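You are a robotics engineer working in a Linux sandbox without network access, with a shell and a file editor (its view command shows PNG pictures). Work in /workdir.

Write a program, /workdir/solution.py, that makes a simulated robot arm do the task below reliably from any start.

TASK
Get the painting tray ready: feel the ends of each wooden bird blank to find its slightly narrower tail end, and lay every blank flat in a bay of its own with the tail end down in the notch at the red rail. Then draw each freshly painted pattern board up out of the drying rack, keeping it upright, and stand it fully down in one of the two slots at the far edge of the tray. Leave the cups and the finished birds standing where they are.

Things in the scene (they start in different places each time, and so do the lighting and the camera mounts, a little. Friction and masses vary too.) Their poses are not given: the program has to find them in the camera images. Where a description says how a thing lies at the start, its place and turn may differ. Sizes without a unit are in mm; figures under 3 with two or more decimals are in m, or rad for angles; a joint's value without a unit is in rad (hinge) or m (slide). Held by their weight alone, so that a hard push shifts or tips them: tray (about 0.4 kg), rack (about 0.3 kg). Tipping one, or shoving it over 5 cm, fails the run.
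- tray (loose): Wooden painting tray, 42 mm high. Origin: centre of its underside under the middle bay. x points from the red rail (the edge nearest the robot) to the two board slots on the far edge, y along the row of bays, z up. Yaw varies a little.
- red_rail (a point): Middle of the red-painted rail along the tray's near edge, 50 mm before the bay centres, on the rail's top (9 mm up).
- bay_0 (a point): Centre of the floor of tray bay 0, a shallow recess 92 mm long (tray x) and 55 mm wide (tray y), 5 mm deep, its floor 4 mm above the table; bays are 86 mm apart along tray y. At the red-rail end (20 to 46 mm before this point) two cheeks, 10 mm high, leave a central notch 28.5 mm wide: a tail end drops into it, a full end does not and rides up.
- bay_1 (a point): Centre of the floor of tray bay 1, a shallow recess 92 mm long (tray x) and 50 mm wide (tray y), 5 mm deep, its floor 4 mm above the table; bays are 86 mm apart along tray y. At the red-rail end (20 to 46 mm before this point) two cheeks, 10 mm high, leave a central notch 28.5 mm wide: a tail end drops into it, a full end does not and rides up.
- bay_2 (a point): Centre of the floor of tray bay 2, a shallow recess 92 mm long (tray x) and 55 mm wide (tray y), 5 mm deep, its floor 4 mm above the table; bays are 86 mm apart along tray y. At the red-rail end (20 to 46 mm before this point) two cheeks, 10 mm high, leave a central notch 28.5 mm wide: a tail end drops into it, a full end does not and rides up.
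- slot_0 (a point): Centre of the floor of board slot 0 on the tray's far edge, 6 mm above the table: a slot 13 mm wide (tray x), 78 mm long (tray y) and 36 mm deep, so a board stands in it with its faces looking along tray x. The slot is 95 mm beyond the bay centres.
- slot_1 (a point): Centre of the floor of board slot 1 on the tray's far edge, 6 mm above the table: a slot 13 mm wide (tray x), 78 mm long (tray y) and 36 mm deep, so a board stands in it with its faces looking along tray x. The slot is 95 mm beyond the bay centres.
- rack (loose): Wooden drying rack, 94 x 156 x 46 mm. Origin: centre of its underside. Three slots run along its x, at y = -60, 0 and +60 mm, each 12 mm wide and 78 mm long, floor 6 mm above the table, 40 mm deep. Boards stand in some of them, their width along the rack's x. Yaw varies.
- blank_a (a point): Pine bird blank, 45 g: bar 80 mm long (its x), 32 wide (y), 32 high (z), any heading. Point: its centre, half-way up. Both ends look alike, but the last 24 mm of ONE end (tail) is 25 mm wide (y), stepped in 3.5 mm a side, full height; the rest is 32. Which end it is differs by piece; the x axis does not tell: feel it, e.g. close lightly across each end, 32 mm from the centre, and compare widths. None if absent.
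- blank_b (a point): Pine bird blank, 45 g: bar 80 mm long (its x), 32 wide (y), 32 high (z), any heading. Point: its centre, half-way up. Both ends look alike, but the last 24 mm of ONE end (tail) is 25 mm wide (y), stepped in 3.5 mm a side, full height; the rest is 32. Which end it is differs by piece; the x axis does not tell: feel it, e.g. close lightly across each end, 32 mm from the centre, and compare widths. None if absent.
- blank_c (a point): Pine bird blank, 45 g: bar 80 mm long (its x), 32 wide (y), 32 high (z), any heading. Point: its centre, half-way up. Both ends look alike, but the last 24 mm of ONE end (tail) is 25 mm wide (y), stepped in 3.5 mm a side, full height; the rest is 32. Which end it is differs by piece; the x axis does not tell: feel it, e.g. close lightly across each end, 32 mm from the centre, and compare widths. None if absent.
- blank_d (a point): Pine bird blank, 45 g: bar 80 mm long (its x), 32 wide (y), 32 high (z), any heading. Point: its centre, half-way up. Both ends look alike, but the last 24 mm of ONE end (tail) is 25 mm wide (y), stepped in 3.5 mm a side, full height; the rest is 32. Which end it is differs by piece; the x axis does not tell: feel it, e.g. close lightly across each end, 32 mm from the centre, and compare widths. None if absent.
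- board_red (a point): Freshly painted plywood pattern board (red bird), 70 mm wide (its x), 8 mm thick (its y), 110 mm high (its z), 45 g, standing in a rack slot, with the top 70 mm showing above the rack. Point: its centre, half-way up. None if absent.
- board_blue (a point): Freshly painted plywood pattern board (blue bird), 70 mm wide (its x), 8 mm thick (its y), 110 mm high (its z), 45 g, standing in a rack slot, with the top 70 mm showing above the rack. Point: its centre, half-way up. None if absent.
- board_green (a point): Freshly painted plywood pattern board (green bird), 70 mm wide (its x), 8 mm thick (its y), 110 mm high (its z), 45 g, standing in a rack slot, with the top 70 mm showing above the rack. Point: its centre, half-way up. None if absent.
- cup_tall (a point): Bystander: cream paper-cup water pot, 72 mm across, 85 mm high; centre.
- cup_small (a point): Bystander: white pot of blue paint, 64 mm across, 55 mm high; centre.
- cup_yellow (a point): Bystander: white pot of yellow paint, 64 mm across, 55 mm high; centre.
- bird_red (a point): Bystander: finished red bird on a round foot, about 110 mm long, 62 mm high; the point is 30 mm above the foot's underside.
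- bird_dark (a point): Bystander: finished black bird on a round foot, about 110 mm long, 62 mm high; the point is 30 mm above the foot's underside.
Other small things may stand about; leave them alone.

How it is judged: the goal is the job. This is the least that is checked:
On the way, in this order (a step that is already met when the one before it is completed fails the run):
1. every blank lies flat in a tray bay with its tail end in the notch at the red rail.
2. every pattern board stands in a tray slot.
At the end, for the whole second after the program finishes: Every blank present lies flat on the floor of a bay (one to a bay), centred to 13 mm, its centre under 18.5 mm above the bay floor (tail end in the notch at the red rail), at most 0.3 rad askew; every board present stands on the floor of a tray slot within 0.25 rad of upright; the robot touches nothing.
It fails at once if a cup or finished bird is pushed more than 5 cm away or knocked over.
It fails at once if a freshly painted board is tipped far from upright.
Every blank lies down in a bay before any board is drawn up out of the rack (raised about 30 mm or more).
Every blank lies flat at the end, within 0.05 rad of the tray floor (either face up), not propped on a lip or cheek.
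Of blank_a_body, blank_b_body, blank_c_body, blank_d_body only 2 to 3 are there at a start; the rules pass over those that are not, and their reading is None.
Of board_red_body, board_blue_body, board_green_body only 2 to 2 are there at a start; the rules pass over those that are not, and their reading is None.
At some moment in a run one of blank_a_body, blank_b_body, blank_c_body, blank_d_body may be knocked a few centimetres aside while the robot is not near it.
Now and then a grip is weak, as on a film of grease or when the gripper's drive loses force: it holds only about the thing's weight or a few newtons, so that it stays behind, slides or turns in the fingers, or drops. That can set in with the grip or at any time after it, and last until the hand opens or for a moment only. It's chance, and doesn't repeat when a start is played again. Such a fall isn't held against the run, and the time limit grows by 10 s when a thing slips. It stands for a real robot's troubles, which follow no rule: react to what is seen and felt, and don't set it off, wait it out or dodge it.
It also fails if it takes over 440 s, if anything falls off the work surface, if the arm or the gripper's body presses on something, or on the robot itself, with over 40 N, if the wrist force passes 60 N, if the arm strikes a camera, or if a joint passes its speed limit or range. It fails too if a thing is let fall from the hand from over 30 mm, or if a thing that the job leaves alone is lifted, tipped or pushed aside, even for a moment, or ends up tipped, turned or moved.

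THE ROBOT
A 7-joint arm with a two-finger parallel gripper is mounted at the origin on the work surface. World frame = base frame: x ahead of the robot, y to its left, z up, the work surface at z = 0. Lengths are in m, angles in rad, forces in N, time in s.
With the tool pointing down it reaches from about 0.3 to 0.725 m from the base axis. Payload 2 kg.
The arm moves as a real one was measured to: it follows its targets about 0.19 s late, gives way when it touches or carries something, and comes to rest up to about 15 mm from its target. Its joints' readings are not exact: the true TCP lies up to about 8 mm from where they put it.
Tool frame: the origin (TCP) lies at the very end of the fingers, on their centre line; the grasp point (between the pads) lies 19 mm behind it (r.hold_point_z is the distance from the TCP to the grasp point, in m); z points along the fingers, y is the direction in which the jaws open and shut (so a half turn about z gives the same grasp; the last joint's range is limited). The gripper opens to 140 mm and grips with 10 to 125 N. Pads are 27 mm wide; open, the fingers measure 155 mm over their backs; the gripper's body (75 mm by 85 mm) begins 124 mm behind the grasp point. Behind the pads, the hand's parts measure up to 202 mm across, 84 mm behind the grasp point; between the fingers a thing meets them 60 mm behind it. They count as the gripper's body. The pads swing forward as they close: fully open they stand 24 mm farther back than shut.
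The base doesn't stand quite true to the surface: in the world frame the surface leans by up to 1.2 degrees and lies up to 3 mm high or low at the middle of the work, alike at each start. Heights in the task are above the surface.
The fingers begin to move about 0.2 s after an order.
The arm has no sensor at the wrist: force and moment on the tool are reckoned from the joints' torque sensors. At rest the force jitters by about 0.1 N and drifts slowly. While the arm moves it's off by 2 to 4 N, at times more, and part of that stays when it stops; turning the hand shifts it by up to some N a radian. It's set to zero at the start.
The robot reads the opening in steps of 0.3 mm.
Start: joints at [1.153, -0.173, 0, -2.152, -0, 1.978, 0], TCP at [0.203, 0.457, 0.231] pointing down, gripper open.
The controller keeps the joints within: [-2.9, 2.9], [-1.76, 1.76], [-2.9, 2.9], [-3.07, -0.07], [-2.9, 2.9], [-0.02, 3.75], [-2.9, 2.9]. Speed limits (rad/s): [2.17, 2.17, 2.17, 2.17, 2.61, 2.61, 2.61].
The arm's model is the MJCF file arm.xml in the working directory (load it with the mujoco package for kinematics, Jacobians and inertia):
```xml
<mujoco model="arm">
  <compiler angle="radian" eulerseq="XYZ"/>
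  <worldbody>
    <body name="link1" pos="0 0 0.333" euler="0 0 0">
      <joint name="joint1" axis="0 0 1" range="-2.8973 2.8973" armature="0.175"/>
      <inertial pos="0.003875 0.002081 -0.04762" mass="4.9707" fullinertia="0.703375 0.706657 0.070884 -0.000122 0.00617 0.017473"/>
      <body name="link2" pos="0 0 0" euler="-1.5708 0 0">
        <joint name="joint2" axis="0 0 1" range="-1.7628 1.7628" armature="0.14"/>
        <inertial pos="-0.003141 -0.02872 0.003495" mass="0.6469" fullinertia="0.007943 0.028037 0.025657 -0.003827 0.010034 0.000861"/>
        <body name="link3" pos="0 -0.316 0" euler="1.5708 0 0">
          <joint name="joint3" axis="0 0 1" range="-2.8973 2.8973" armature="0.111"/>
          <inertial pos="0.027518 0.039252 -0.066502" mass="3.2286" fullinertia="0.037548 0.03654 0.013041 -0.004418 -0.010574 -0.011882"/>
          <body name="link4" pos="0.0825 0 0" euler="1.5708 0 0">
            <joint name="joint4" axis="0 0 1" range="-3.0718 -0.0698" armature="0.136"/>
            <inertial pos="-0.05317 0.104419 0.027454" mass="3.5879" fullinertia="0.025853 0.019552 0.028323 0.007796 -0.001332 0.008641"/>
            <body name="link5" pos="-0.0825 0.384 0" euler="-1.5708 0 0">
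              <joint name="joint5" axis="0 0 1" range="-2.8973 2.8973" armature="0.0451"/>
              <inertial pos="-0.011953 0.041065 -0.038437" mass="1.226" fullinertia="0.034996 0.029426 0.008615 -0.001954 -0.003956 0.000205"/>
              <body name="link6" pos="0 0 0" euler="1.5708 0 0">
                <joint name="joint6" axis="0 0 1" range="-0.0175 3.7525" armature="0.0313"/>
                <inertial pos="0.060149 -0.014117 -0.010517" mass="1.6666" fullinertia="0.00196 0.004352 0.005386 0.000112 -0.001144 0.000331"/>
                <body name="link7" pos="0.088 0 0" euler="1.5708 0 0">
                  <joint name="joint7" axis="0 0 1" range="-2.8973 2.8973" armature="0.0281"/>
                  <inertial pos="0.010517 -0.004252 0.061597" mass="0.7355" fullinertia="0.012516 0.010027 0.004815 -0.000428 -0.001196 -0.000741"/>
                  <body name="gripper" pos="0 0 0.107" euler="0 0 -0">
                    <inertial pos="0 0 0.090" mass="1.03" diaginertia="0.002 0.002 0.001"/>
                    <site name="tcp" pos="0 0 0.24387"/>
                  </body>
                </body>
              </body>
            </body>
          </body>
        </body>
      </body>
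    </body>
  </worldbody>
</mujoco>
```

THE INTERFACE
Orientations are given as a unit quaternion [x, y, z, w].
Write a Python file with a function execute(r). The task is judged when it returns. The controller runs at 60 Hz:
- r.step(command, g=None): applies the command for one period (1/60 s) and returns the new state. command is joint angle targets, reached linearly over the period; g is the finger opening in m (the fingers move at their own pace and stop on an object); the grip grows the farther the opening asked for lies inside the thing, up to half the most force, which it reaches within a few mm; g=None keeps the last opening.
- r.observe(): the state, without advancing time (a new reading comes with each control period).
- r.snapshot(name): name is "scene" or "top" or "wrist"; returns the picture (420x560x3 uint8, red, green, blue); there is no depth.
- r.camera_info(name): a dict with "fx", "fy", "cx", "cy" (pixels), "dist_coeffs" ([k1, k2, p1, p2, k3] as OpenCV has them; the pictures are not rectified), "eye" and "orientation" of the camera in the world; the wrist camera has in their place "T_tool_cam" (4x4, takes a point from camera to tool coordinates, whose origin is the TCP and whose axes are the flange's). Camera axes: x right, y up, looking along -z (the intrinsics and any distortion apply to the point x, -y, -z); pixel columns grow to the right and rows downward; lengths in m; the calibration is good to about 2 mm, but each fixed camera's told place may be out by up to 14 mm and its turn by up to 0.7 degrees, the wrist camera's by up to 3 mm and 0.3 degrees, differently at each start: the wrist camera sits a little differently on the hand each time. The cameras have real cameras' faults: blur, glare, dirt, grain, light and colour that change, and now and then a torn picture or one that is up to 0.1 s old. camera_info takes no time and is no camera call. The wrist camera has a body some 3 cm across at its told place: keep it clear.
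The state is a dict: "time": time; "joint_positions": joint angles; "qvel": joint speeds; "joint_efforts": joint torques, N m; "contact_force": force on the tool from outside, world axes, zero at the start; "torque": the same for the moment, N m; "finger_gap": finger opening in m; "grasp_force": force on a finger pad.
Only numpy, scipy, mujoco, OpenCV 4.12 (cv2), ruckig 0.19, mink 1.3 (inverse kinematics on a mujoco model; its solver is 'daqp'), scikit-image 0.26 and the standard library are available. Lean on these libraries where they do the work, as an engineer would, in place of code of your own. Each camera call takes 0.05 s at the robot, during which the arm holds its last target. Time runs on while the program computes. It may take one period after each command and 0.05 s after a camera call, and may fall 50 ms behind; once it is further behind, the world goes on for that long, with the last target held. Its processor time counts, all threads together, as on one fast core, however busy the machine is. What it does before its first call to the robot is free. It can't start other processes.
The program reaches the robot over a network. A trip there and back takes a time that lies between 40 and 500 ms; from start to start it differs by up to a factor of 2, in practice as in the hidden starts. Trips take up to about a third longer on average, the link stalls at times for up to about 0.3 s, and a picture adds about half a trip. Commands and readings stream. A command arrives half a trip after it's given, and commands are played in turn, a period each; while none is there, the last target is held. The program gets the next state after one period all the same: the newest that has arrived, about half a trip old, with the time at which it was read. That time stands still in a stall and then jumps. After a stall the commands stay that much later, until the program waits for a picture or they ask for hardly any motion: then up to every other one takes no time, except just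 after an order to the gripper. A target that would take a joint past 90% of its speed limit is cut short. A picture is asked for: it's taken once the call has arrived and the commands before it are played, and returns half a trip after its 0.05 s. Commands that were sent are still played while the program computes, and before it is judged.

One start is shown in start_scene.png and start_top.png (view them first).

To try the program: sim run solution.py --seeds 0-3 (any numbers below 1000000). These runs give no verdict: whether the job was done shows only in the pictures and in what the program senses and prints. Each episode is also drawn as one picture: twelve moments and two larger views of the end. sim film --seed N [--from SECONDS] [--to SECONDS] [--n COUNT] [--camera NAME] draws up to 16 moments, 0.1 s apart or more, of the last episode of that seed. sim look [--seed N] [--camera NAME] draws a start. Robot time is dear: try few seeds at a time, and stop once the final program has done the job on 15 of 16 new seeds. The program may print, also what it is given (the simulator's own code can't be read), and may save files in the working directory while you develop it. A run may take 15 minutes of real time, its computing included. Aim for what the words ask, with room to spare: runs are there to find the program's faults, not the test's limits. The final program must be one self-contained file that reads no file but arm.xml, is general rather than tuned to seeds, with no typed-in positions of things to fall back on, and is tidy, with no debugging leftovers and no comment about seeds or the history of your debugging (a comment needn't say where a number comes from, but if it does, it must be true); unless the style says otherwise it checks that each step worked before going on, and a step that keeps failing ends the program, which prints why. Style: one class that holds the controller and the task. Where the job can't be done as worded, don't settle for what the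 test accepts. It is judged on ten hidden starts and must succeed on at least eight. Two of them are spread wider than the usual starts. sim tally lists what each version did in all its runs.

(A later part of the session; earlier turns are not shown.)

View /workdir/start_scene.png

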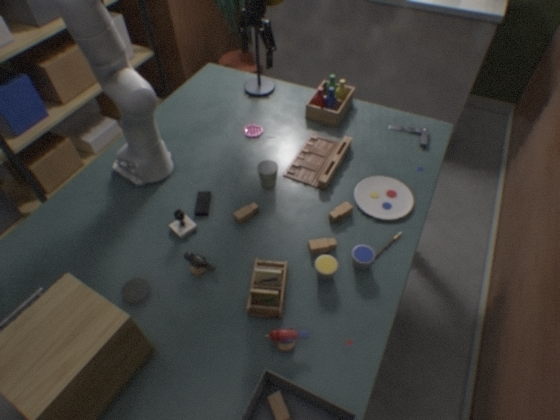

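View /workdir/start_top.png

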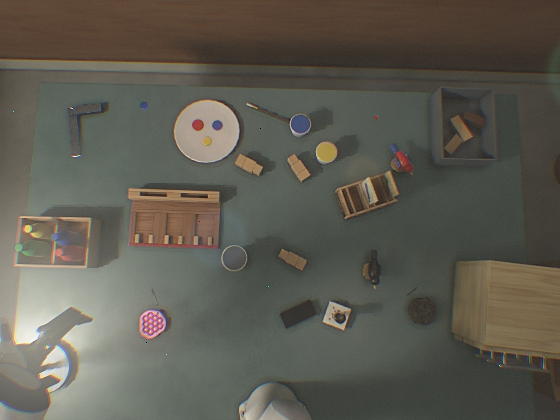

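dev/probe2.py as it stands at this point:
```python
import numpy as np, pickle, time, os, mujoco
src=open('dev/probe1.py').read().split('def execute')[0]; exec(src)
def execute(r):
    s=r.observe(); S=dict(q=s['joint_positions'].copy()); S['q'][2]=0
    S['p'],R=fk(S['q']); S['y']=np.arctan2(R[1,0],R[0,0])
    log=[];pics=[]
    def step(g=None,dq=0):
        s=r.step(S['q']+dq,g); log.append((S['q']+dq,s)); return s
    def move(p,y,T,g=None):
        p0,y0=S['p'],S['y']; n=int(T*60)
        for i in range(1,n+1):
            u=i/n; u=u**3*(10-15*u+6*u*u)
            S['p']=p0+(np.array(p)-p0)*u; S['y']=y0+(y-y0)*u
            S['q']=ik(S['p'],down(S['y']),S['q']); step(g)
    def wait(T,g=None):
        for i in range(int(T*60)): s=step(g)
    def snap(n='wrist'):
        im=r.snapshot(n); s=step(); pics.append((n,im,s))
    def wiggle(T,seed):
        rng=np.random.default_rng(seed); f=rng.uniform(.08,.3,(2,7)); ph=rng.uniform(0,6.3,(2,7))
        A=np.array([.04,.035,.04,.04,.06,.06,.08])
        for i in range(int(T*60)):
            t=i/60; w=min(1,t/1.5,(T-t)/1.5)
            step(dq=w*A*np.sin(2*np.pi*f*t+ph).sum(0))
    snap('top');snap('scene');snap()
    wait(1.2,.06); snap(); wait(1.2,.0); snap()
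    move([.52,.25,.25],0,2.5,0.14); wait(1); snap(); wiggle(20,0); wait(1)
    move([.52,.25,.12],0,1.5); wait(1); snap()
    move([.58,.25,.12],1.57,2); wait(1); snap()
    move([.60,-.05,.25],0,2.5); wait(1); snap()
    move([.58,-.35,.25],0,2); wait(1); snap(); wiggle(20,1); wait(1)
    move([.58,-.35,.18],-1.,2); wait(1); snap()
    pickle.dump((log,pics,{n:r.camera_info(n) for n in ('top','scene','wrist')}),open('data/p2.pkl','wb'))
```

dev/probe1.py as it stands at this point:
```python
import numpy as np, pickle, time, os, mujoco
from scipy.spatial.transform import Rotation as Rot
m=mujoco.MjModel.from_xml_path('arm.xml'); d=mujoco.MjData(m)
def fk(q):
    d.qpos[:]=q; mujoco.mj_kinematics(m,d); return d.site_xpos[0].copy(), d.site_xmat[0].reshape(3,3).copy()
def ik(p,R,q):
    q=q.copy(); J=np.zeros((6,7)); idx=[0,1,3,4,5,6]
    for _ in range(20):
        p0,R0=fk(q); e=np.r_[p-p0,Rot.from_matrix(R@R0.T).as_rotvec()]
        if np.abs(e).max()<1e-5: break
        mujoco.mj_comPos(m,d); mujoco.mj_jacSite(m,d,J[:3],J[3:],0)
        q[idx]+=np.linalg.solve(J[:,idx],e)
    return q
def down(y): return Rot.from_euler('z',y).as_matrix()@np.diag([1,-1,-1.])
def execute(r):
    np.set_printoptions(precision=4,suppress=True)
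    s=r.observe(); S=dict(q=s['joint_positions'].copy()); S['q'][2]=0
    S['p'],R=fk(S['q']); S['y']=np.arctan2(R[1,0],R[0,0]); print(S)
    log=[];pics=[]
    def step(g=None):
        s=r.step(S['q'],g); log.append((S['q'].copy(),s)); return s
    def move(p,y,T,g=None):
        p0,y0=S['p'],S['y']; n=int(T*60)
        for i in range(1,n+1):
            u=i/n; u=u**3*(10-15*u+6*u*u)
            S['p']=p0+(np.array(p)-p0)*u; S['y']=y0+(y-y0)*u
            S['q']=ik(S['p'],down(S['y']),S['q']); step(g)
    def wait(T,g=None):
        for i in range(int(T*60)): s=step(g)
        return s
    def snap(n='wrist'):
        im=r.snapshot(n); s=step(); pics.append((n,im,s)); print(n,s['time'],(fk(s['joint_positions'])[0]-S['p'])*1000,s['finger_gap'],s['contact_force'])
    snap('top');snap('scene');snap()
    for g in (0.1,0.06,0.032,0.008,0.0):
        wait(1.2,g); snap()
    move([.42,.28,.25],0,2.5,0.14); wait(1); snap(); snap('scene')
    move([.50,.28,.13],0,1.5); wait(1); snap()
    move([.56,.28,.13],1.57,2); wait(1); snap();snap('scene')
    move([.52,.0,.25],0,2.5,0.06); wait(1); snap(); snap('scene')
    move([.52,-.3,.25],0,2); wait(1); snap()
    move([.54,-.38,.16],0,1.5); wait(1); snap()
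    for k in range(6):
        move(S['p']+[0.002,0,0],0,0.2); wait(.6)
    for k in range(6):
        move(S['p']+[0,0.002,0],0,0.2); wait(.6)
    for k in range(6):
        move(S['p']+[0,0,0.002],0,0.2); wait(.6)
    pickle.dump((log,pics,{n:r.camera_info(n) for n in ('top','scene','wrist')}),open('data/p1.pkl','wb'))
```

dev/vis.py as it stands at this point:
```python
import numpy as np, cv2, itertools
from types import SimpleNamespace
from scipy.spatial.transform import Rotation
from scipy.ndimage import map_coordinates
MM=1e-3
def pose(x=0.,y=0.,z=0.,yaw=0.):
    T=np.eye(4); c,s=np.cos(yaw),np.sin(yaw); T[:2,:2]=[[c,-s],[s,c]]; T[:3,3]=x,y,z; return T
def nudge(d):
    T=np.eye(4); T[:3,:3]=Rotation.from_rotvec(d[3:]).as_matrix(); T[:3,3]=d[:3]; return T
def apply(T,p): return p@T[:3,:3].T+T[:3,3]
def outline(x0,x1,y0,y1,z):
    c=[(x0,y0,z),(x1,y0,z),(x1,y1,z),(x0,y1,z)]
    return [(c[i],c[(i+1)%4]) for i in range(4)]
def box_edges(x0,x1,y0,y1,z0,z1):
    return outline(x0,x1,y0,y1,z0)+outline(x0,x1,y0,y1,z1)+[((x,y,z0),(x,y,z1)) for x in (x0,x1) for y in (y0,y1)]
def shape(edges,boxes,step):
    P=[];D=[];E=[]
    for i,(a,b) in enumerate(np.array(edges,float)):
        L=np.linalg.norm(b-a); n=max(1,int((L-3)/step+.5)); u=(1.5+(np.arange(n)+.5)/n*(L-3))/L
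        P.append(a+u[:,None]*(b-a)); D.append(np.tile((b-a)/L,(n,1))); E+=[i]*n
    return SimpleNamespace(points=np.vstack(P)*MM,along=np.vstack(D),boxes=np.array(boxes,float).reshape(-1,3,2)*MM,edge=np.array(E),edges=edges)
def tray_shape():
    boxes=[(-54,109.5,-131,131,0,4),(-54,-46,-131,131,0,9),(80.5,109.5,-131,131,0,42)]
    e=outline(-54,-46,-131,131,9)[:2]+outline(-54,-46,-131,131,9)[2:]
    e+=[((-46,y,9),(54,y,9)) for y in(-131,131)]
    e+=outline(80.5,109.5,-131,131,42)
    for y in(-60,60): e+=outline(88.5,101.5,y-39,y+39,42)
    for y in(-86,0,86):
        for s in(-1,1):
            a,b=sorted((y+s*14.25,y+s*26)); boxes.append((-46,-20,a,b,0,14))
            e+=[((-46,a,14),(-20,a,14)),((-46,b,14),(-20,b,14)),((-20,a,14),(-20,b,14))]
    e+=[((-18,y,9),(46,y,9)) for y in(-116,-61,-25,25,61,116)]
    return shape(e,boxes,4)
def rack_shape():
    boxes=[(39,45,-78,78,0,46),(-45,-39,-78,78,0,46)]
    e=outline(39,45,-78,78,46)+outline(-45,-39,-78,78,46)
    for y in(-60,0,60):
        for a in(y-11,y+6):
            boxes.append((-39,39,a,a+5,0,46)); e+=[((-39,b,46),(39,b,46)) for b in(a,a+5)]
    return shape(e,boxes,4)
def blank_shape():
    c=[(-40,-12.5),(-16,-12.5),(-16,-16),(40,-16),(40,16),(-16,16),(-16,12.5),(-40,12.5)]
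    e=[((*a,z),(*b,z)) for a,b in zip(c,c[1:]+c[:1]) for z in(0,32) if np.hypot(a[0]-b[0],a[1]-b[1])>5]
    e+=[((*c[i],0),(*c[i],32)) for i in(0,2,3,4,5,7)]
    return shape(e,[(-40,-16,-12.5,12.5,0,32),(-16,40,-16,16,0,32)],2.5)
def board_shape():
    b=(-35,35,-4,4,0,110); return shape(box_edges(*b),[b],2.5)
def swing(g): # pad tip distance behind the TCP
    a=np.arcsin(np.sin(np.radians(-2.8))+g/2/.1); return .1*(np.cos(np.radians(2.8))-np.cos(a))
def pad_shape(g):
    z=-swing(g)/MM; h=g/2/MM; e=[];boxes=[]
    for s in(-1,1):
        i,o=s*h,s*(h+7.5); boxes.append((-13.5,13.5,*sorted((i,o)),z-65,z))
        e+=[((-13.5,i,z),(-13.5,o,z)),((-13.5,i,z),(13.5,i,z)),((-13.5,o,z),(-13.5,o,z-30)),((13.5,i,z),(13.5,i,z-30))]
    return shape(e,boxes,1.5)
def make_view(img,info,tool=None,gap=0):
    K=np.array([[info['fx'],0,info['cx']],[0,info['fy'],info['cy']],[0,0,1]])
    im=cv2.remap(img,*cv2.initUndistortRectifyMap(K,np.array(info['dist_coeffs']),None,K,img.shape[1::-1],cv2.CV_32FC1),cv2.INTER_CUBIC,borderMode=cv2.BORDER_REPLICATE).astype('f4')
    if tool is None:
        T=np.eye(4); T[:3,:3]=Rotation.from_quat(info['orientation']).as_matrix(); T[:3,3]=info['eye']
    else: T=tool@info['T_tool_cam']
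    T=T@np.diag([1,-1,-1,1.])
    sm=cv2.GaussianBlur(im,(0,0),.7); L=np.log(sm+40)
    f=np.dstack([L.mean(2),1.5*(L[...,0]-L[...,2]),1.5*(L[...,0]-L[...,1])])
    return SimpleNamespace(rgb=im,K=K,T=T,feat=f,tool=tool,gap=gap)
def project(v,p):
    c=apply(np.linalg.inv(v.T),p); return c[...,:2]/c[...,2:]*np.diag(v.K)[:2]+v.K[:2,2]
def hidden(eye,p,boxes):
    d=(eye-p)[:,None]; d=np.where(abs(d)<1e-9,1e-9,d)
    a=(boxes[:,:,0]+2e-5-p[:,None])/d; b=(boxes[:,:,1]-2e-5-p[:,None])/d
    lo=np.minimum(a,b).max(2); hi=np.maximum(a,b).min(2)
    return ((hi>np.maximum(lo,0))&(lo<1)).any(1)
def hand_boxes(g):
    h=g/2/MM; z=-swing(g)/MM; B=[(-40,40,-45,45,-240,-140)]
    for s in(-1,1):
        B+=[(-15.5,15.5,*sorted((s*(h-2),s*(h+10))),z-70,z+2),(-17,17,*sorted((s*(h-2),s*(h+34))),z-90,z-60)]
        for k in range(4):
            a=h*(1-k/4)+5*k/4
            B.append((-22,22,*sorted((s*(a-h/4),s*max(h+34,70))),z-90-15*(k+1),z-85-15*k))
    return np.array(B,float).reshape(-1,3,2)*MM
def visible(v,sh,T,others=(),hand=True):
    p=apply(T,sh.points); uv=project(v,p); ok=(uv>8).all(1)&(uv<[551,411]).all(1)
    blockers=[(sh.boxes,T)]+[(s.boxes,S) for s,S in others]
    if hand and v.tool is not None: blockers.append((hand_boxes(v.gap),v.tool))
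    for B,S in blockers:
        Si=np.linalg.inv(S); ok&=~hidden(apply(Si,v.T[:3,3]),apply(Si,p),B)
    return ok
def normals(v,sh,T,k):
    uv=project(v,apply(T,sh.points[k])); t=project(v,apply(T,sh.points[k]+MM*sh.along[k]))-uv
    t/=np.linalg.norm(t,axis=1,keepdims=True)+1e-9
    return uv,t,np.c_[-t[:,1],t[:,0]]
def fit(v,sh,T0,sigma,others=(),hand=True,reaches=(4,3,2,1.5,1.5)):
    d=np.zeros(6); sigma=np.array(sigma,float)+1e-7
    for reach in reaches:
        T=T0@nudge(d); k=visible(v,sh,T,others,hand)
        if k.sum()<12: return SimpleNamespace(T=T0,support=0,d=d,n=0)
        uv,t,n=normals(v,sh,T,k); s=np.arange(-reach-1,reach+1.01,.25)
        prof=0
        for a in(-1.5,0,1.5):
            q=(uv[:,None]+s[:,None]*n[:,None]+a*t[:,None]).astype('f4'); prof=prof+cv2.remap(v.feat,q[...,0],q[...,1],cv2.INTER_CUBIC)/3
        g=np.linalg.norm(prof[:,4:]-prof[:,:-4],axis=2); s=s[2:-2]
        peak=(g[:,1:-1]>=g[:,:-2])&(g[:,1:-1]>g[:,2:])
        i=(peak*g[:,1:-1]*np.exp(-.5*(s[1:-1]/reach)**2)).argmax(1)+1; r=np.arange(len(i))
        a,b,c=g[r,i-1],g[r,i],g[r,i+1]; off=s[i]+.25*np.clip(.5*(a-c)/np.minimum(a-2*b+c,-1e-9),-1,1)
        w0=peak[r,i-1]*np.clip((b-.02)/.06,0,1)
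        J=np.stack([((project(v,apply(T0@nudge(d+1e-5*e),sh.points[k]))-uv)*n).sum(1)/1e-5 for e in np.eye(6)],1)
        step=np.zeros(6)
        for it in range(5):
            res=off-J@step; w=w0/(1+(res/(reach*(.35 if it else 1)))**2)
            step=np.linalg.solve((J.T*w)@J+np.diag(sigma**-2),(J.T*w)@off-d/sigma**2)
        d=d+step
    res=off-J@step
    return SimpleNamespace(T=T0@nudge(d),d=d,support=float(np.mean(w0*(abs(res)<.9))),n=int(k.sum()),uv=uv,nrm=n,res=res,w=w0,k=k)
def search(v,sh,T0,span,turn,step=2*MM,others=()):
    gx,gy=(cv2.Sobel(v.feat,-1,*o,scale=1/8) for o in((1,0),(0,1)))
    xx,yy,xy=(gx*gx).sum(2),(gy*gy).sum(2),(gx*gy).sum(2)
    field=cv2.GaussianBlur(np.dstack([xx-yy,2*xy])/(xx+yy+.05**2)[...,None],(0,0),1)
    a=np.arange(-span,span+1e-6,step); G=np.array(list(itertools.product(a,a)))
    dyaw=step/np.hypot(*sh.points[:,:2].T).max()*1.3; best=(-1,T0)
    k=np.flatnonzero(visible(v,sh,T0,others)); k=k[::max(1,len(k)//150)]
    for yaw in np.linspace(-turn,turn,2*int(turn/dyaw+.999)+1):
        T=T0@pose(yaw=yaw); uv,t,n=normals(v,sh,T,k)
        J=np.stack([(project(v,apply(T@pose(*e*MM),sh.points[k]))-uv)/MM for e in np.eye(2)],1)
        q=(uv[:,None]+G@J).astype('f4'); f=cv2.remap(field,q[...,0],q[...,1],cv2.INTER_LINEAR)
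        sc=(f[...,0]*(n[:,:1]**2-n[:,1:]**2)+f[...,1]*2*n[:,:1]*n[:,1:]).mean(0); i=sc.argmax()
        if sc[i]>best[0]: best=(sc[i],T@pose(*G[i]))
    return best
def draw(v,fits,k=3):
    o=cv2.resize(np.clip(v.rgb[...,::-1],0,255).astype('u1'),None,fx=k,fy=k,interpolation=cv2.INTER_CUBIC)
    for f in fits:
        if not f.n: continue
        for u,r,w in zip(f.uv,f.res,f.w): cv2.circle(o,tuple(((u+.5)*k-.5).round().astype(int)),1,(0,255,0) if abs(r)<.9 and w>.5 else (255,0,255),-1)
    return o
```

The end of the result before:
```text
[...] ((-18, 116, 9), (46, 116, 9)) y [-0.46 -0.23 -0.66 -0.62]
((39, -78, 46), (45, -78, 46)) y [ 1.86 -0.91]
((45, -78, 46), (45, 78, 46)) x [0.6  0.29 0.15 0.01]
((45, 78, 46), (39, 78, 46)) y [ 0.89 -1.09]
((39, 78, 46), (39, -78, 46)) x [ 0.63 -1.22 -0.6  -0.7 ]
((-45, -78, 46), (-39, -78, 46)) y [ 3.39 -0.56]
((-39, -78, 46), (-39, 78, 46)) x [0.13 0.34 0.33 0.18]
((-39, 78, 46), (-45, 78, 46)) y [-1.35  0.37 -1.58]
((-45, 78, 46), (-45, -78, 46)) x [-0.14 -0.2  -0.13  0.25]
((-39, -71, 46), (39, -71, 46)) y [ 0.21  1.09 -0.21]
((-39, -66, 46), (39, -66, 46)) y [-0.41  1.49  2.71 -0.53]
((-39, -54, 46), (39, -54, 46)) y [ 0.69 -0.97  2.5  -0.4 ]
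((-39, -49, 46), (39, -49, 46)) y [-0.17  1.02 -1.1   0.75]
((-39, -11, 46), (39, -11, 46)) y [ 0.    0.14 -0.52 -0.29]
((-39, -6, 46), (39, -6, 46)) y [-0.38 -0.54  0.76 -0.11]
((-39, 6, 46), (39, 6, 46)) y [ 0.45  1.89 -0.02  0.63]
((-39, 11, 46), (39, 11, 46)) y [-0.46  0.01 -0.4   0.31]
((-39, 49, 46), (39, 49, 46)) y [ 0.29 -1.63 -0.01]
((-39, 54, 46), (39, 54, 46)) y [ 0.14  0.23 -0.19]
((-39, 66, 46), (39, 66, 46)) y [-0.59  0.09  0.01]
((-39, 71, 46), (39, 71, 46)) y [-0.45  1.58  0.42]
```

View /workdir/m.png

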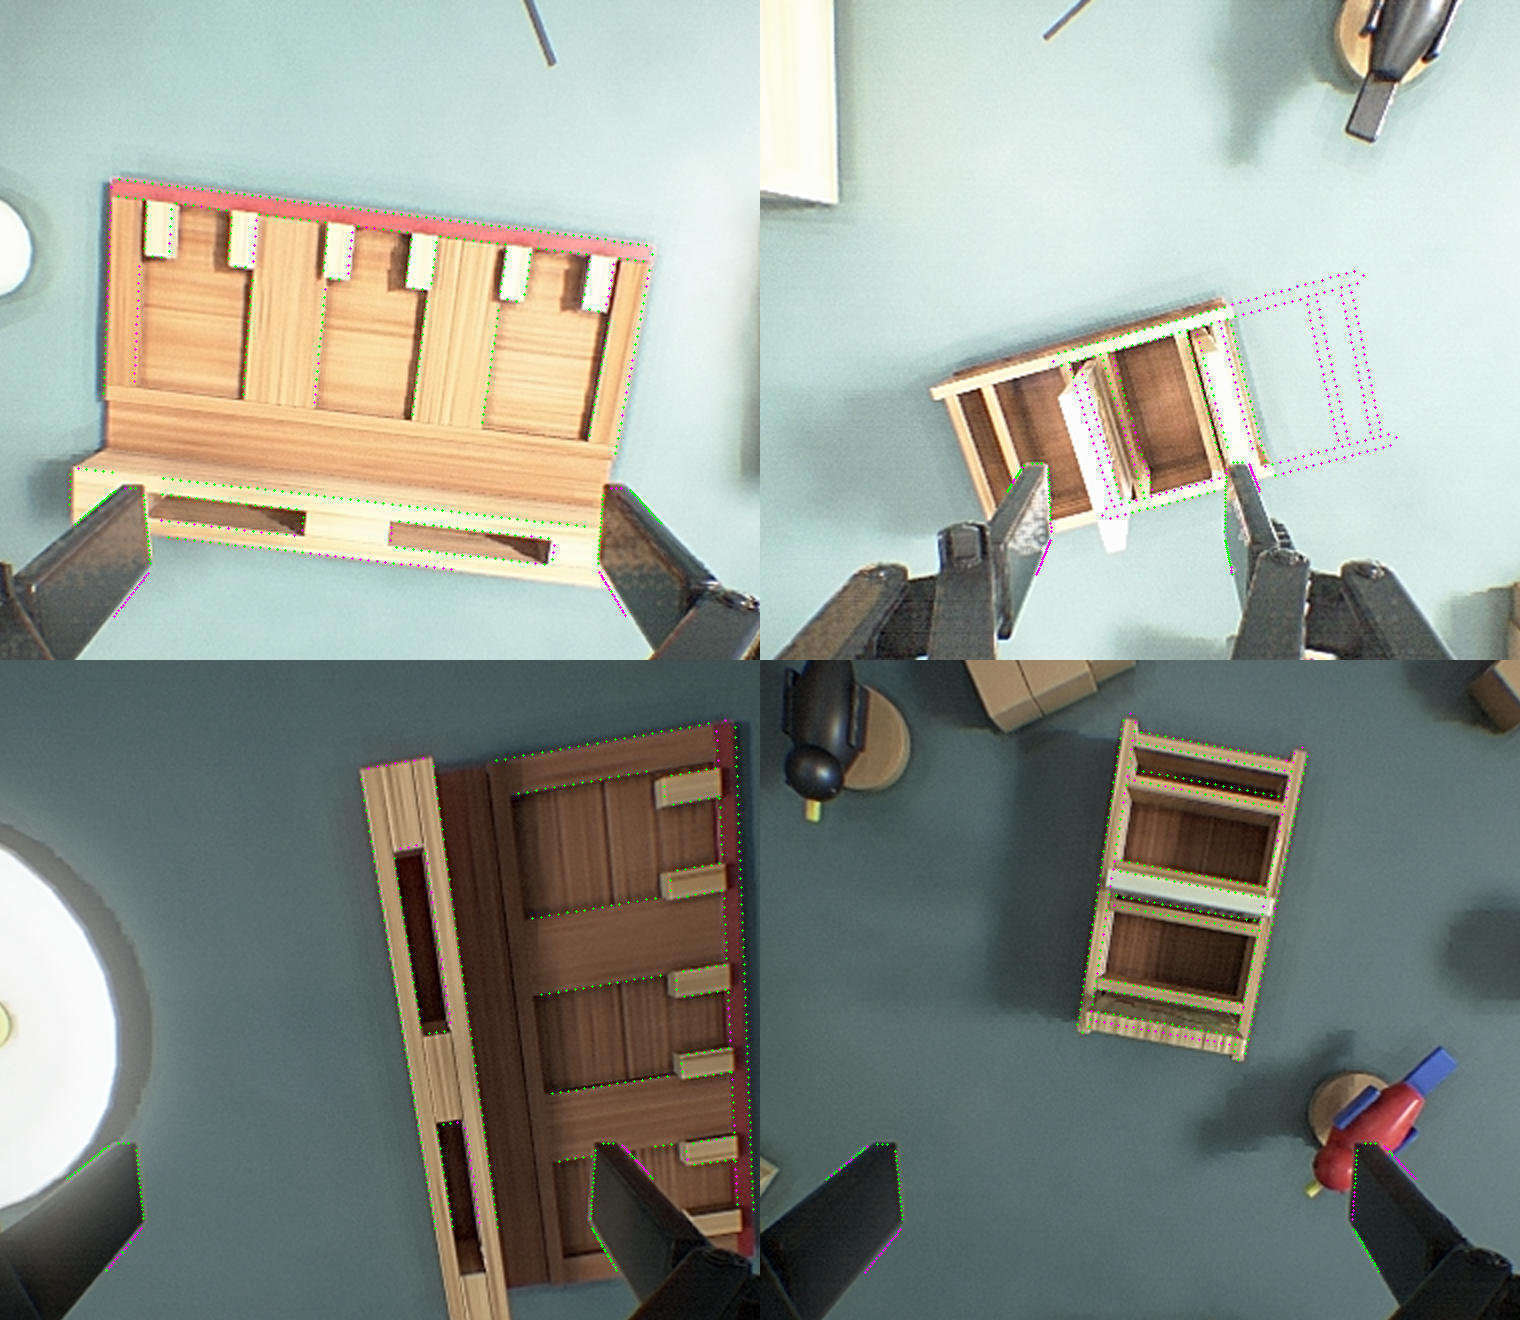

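```bash
cd /workdir; sed -i 's|L=np.log(sm+40)|L=sm/(np.median(sm)+40)|' dev/vis.py
cat > dev/probe3.py <<'E'
import numpy as np, pickle, time, os, mujoco
src=open('dev/probe1.py').read().split('def execute')[0]; exec(src)
Kq=np.array([40,30,50,25,35,25,10.]);Dq=np.array([4,6,5,5,3,2,1.]);Kx=np.repeat([400.,15],3);Dx=np.repeat([37.,2],3)
F=np.array([.70,1.1,.6,.80,.84,.785,.335]);B0=np.array([0,0,.08,-.47,.1,-.17,.015]);B1=np.array([.75,-.12,.6,0,.15,0,0])
def gains(q):
    d.qpos[:]=q; mujoco.mj_kinematics(m,d); mujoco.mj_comPos(m,d); J=np.zeros((6,7)); mujoco.mj_jacBody(m,d,J[:3],J[3:],m.nbody-1)
    return np.diag(Kq)+(J.T*Kx)@J, np.diag(Dq)+(J.T*Dx)@J
def execute(r):
    np.set_printoptions(precision=2,suppress=True,linewidth=200)
    s=r.observe(); S=dict(q=s['joint_positions'].copy(),s=np.zeros(7),tau=np.zeros(7),trim=np.zeros(7),st=s); S['q'][2]=0
    S['p'],S['R']=fk(S['q'])
    log=[];pics=[]
    def step(g=None,v=np.zeros(7)):
        K,D=gains(S['q']); S['tau']+=.3*(F*S['s']+B0+B1*S['q'][0]+S['trim']-S['tau'])
        c=S['q']+np.linalg.solve(K,S['tau']+D@v); s=r.step(c,g); log.append((c,s,S['q'].copy())); S['st']=s; return s
    def err():
        p,R=fk(S['st']['joint_positions']); return np.r_[(p-S['p'])*1000,np.degrees(Rot.from_matrix(R@S['R'].T).as_rotvec())]
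    def move(p,R,T,g=None,guard=None):
        if np.isscalar(R): R=down(R)
        p0,R0=S['p'],S['R']; n=int(T*60); w=Rot.from_matrix(R@R0.T).as_rotvec()
        for i in range(1,n+1):
            u=i/n; u=u**3*(10-15*u+6*u*u)
            S['p']=p0+(np.array(p)-p0)*u; S['R']=Rot.from_rotvec(w*u).as_matrix()@R0
            q=ik(S['p'],S['R'],S['q']); v=(q-S['q'])*60; S['q']=q; S['s']=np.clip(S['s']+v/60/.0002,-1,1); step(g,v)
    def wait(T,g=None):
        for i in range(int(T*60)): s=step(g)
    def settle(n=2):
        wait(.7); print('arrive',S['p'],err(),end=' ')
        wait(.3); print(err(),(S['st']['joint_positions']-S['q'])*1000,S['s'],S['st']['contact_force'])
        for k in range(n):
            e=S['q']-S['st']['joint_positions']; new=np.where(abs(e)>.0004,np.sign(e),0)
            same=(new==np.round(S['s']))&(new!=0); K,_=gains(S['q']); S['trim']+=np.where(same,K@e,0)*.8; S['s']=new
            wait(.9); print('    fix',err(),(S['st']['joint_positions']-S['q'])*1000,S['trim'])
        S['s']=S['s']*0
    def snap(n='wrist'):
        im=r.snapshot(n); s=step(); pics.append((n,im,s))
    snap('top');snap('scene')
    move([.52,.25,.25],0,2.5,0.14); settle(); snap()
    move([.55,0,.25],0,2.); settle(); snap()
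    move([.58,-.3,.25],0,2.,.032); settle(); snap()
    move([.582,-.299,.25],0,.5); settle(1)
    move([.581,-.301,.25],0,.5); settle(1)
    move([.581,-.301,.18],0,1.5,0); settle(1);snap()
    move([.30,.06,.2],0,2.5); settle(0); snap()
    for p in ([.27,.08],):
        move([*p,.03],0,1.5); settle(0)
        for z in (.02,.012,.006,0,-.006): move([*p,z],0,.5); settle(0)
        move([*p,.25],0,1.5)
    move([.45,0,.45],0,2,.05)
    move([.70,0,.75],Rot.from_euler('y',-1.4).as_matrix()@down(0),3.5); wait(1); snap('top'); snap('scene'); wait(1,.14); snap('top')
    pickle.dump((log,pics,{n:r.camera_info(n) for n in ('top','scene','wrist')}),open('data/p3.pkl','wb'))
E
sim run dev/probe3.py --seeds 11
python -c "
import pickle,cv2,numpy as np
log,pics,info=pickle.load(open('data/p3.pkl','rb'))
W=[p[1][...,::-1] for p in pics]
cv2.imwrite('m.png',np.vstack([np.hstack(W[2:5]),np.hstack(W[5:8]),np.hstack(W[8:10]+W[:1])]))
"
```

View /workdir/m.png

```text
seed 11: ran (51.46 s, 0.07 s of it while the program computed)
  peaks (forces smoothed over 0.04 s; joint_speed as a share of its limit): {'wrist_N': 1.95, 'joint_speed': 0.49}
  printed:
    arrive [0.52 0.25 0.25] [ 2.17 -1.21 -0.96 -0.04  0.08 -0.05] [ 2.18 -1.21 -0.97 -0.05  0.08 -0.05] [-0.9   6.43 -2.61  5.93  0.   -1.03 -2.56] [-1.    1.    0.    1.   -0.09 -1.    1.  ] [-2.26  1.77 -0.17]
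        fix [-0.03  0.14  0.15 -0.01  0.02  0.02] [ 0.16  0.48  0.06  1.07  0.01 -0.98 -0.2 ] [0.   0.   0.   0.   0.   0.   0.01]
        fix [-0.03  0.14 -0.17 -0.    0.01  0.02] [ 0.17  0.34  0.06  0.04  0.01  0.12 -0.19] [ 0.    0.    0.   -0.05  0.    0.02  0.01]
    arrive [0.55 0.   0.25] [ 1.27 -2.35 -0.9   0.    0.01 -0.1 ] [ 1.26 -2.35 -0.9   0.    0.02 -0.1 ] [-4.05  4.51 -0.21  3.1   0.01  1.12 -2.48] [-1.  1.  0.  1. -0. -1. -1.] [-3.09  1.81 -0.32]
        fix [ 0.38  0.1  -0.09  0.    0.02  0.03] [ 0.41  1.47 -0.22  1.58 -0.   -0.38 -0.37] [ 0.    0.    0.   -0.05  0.   -0.02  0.01]
        fix [-0.04 -0.08 -0.11  0.    0.03  0.01] [ 0.06  0.39 -0.22  0.29  0.03 -0.36 -0.37] [ 0.   -0.07  0.   -0.08  0.   -0.02  0.01]
    arrive [ 0.58 -0.3   0.25] [ 0.05 -2.67 -1.19  0.03  0.02 -0.05] [ 0.04 -2.67 -1.19  0.03  0.02 -0.05] [-4.68  5.33  1.1   4.78 -0.   -0.02 -2.82] [-1.  1.  0.  1.  0. -1. -1.] [-2.24  1.99  0.27]
        fix [ 0.01  0.41  0.08  0.01 -0.    0.03] [ 0.1  -0.59  0.48 -0.64 -0.01  0.    0.01] [ 0.   -0.07  0.   -0.08  0.   -0.02  0.01]
        fix [-0.39  0.05 -0.12  0.01  0.03 -0.01] [ 0.1  -0.68 -0.3  -1.16 -0.01 -0.01  0.02] [ 0.   -0.07 -0.09 -0.08  0.   -0.02  0.01]
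    arrive [ 0.58 -0.3   0.25] [-0.01  0.47 -0.22 -0.01 -0.    0.04] [-0.    0.47 -0.21 -0.01 -0.01  0.04] [ 0.93 -0.95 -0.29 -1.93  0.01  1.14 -0.14] [ 1.  1.  0.  1.  0. -1.  1.] [-1.03  1.49 -0.02]
        fix [-0.11  0.15  0.06 -0.01 -0.    0.01] [ 0.41 -0.73 -0.29 -0.92  0.02  0.31 -0.12] [ 0.   -0.08 -0.09 -0.    0.   -0.03  0.01]
    arrive [ 0.58 -0.3   0.25] [-0.32 -0.22  0.05 -0.01 -0.   -0.04] [-0.31 -0.22  0.05 -0.01 -0.   -0.04] [-0.27 -0.79 -0.27 -1.03  0.01  0.37  0.19] [-1.    0.57  0.    0.82  0.   -0.25 -1.  ] [-0.6   2.02 -0.42]
        fix [-0.11 -0.32 -0.03 -0.01 -0.01 -0.04] [-0.25 -0.09 -0.29 -0.25  0.01  0.37  0.18] [ 0.   -0.04 -0.09  0.01  0.   -0.03  0.01]
    arrive [ 0.58 -0.3   0.18] [ 0.02 -0.42 -1.67  0.02  0.05 -0.04] [ 0.03 -0.42 -1.67  0.02  0.05 -0.04] [-0.26  2.83 -0.28  0.04  0.    1.81  0.22] [-0.05  1.    0.   -1.   -0.    1.   -0.04] [-2.21  1.59  0.46]
        fix [-0.2  -0.29  0.37 -0.01 -0.01 -0.04] [-0.24 -0.57 -0.29  0.05 -0.   -0.43  0.2 ] [ 0.   -0.04 -0.09  0.01  0.   -0.03  0.01]
    arrive [0.3  0.06 0.2 ] [-1.63  1.66  1.04 -0.14 -0.3   0.17] [-1.64  1.65  1.03 -0.14 -0.3   0.17] [  4.64 -12.05   4.7   -5.13   0.01  -2.2    4.87] [ 1.   -1.    0.   -1.    0.01 -1.    1.  ] [-2.52  1.45  1.85]
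    arrive [0.27 0.08 0.03] [ 6.06  2.5   0.38  0.01 -0.51  0.13] [ 6.05  2.5   0.37  0.01 -0.51  0.13] [ 0.85 17.08  4.69 10.13  0.01 15.55  2.59] [ 1.    1.    0.   -1.   -0.03  1.    1.  ] [-2.89  1.4   0.74]
    arrive [0.27 0.08 0.02] [10.62  3.93  4.79  0.17 -1.03  0.14] [10.63  3.93  4.8   0.17 -1.03  0.14] [ 0.84  7.9   4.7  16.8   0.03  9.27  2.58] [ 0.01  1.    0.   -1.   -0.01  1.    0.01] [-2.22  1.9   1.42]
    arrive [0.27 0.08 0.01] [13.37  4.81  6.31  0.26 -1.28  0.14] [13.37  4.82  6.31  0.26 -1.28  0.14] [ 0.87  7.24  4.7  21.01  0.01  8.92  2.58] [-0.    1.    0.   -1.   -0.01  1.    0.  ] [-2.76  2.15  1.12]
    arrive [0.27 0.08 0.01] [15.18  5.41  7.35  0.31 -1.45  0.14] [15.19  5.41  7.35  0.31 -1.45  0.14] [ 0.87  5.93  4.69 23.55  0.02  8.16  2.59] [-0.  1.  0. -1. -0.  1.  0.] [-2.73  1.92  1.02]
    arrive [0.27 0.08 0.  ] [16.54  5.86  7.81  0.35 -1.55  0.15] [16.52  5.86  7.8   0.35 -1.55  0.15] [ 0.86  6.02  4.7  25.5   0.04  8.24  2.6 ] [-0.  1.  0. -1. -0.  1.  0.] [-2.5   2.44  1.07]
    arrive [ 0.27  0.08 -0.01] [17.54  6.22  8.04  0.38 -1.63  0.15] [17.54  6.21  8.04  0.38 -1.63  0.15] [ 0.86  6.08  4.7  26.92  0.    8.29  2.58] [-0.    1.    0.   -1.   -0.01  1.    0.  ] [-2.39  2.34  1.6 ]
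seed 11 drawn, picture: /workdir/pics/film_4_11.png
1 run
```

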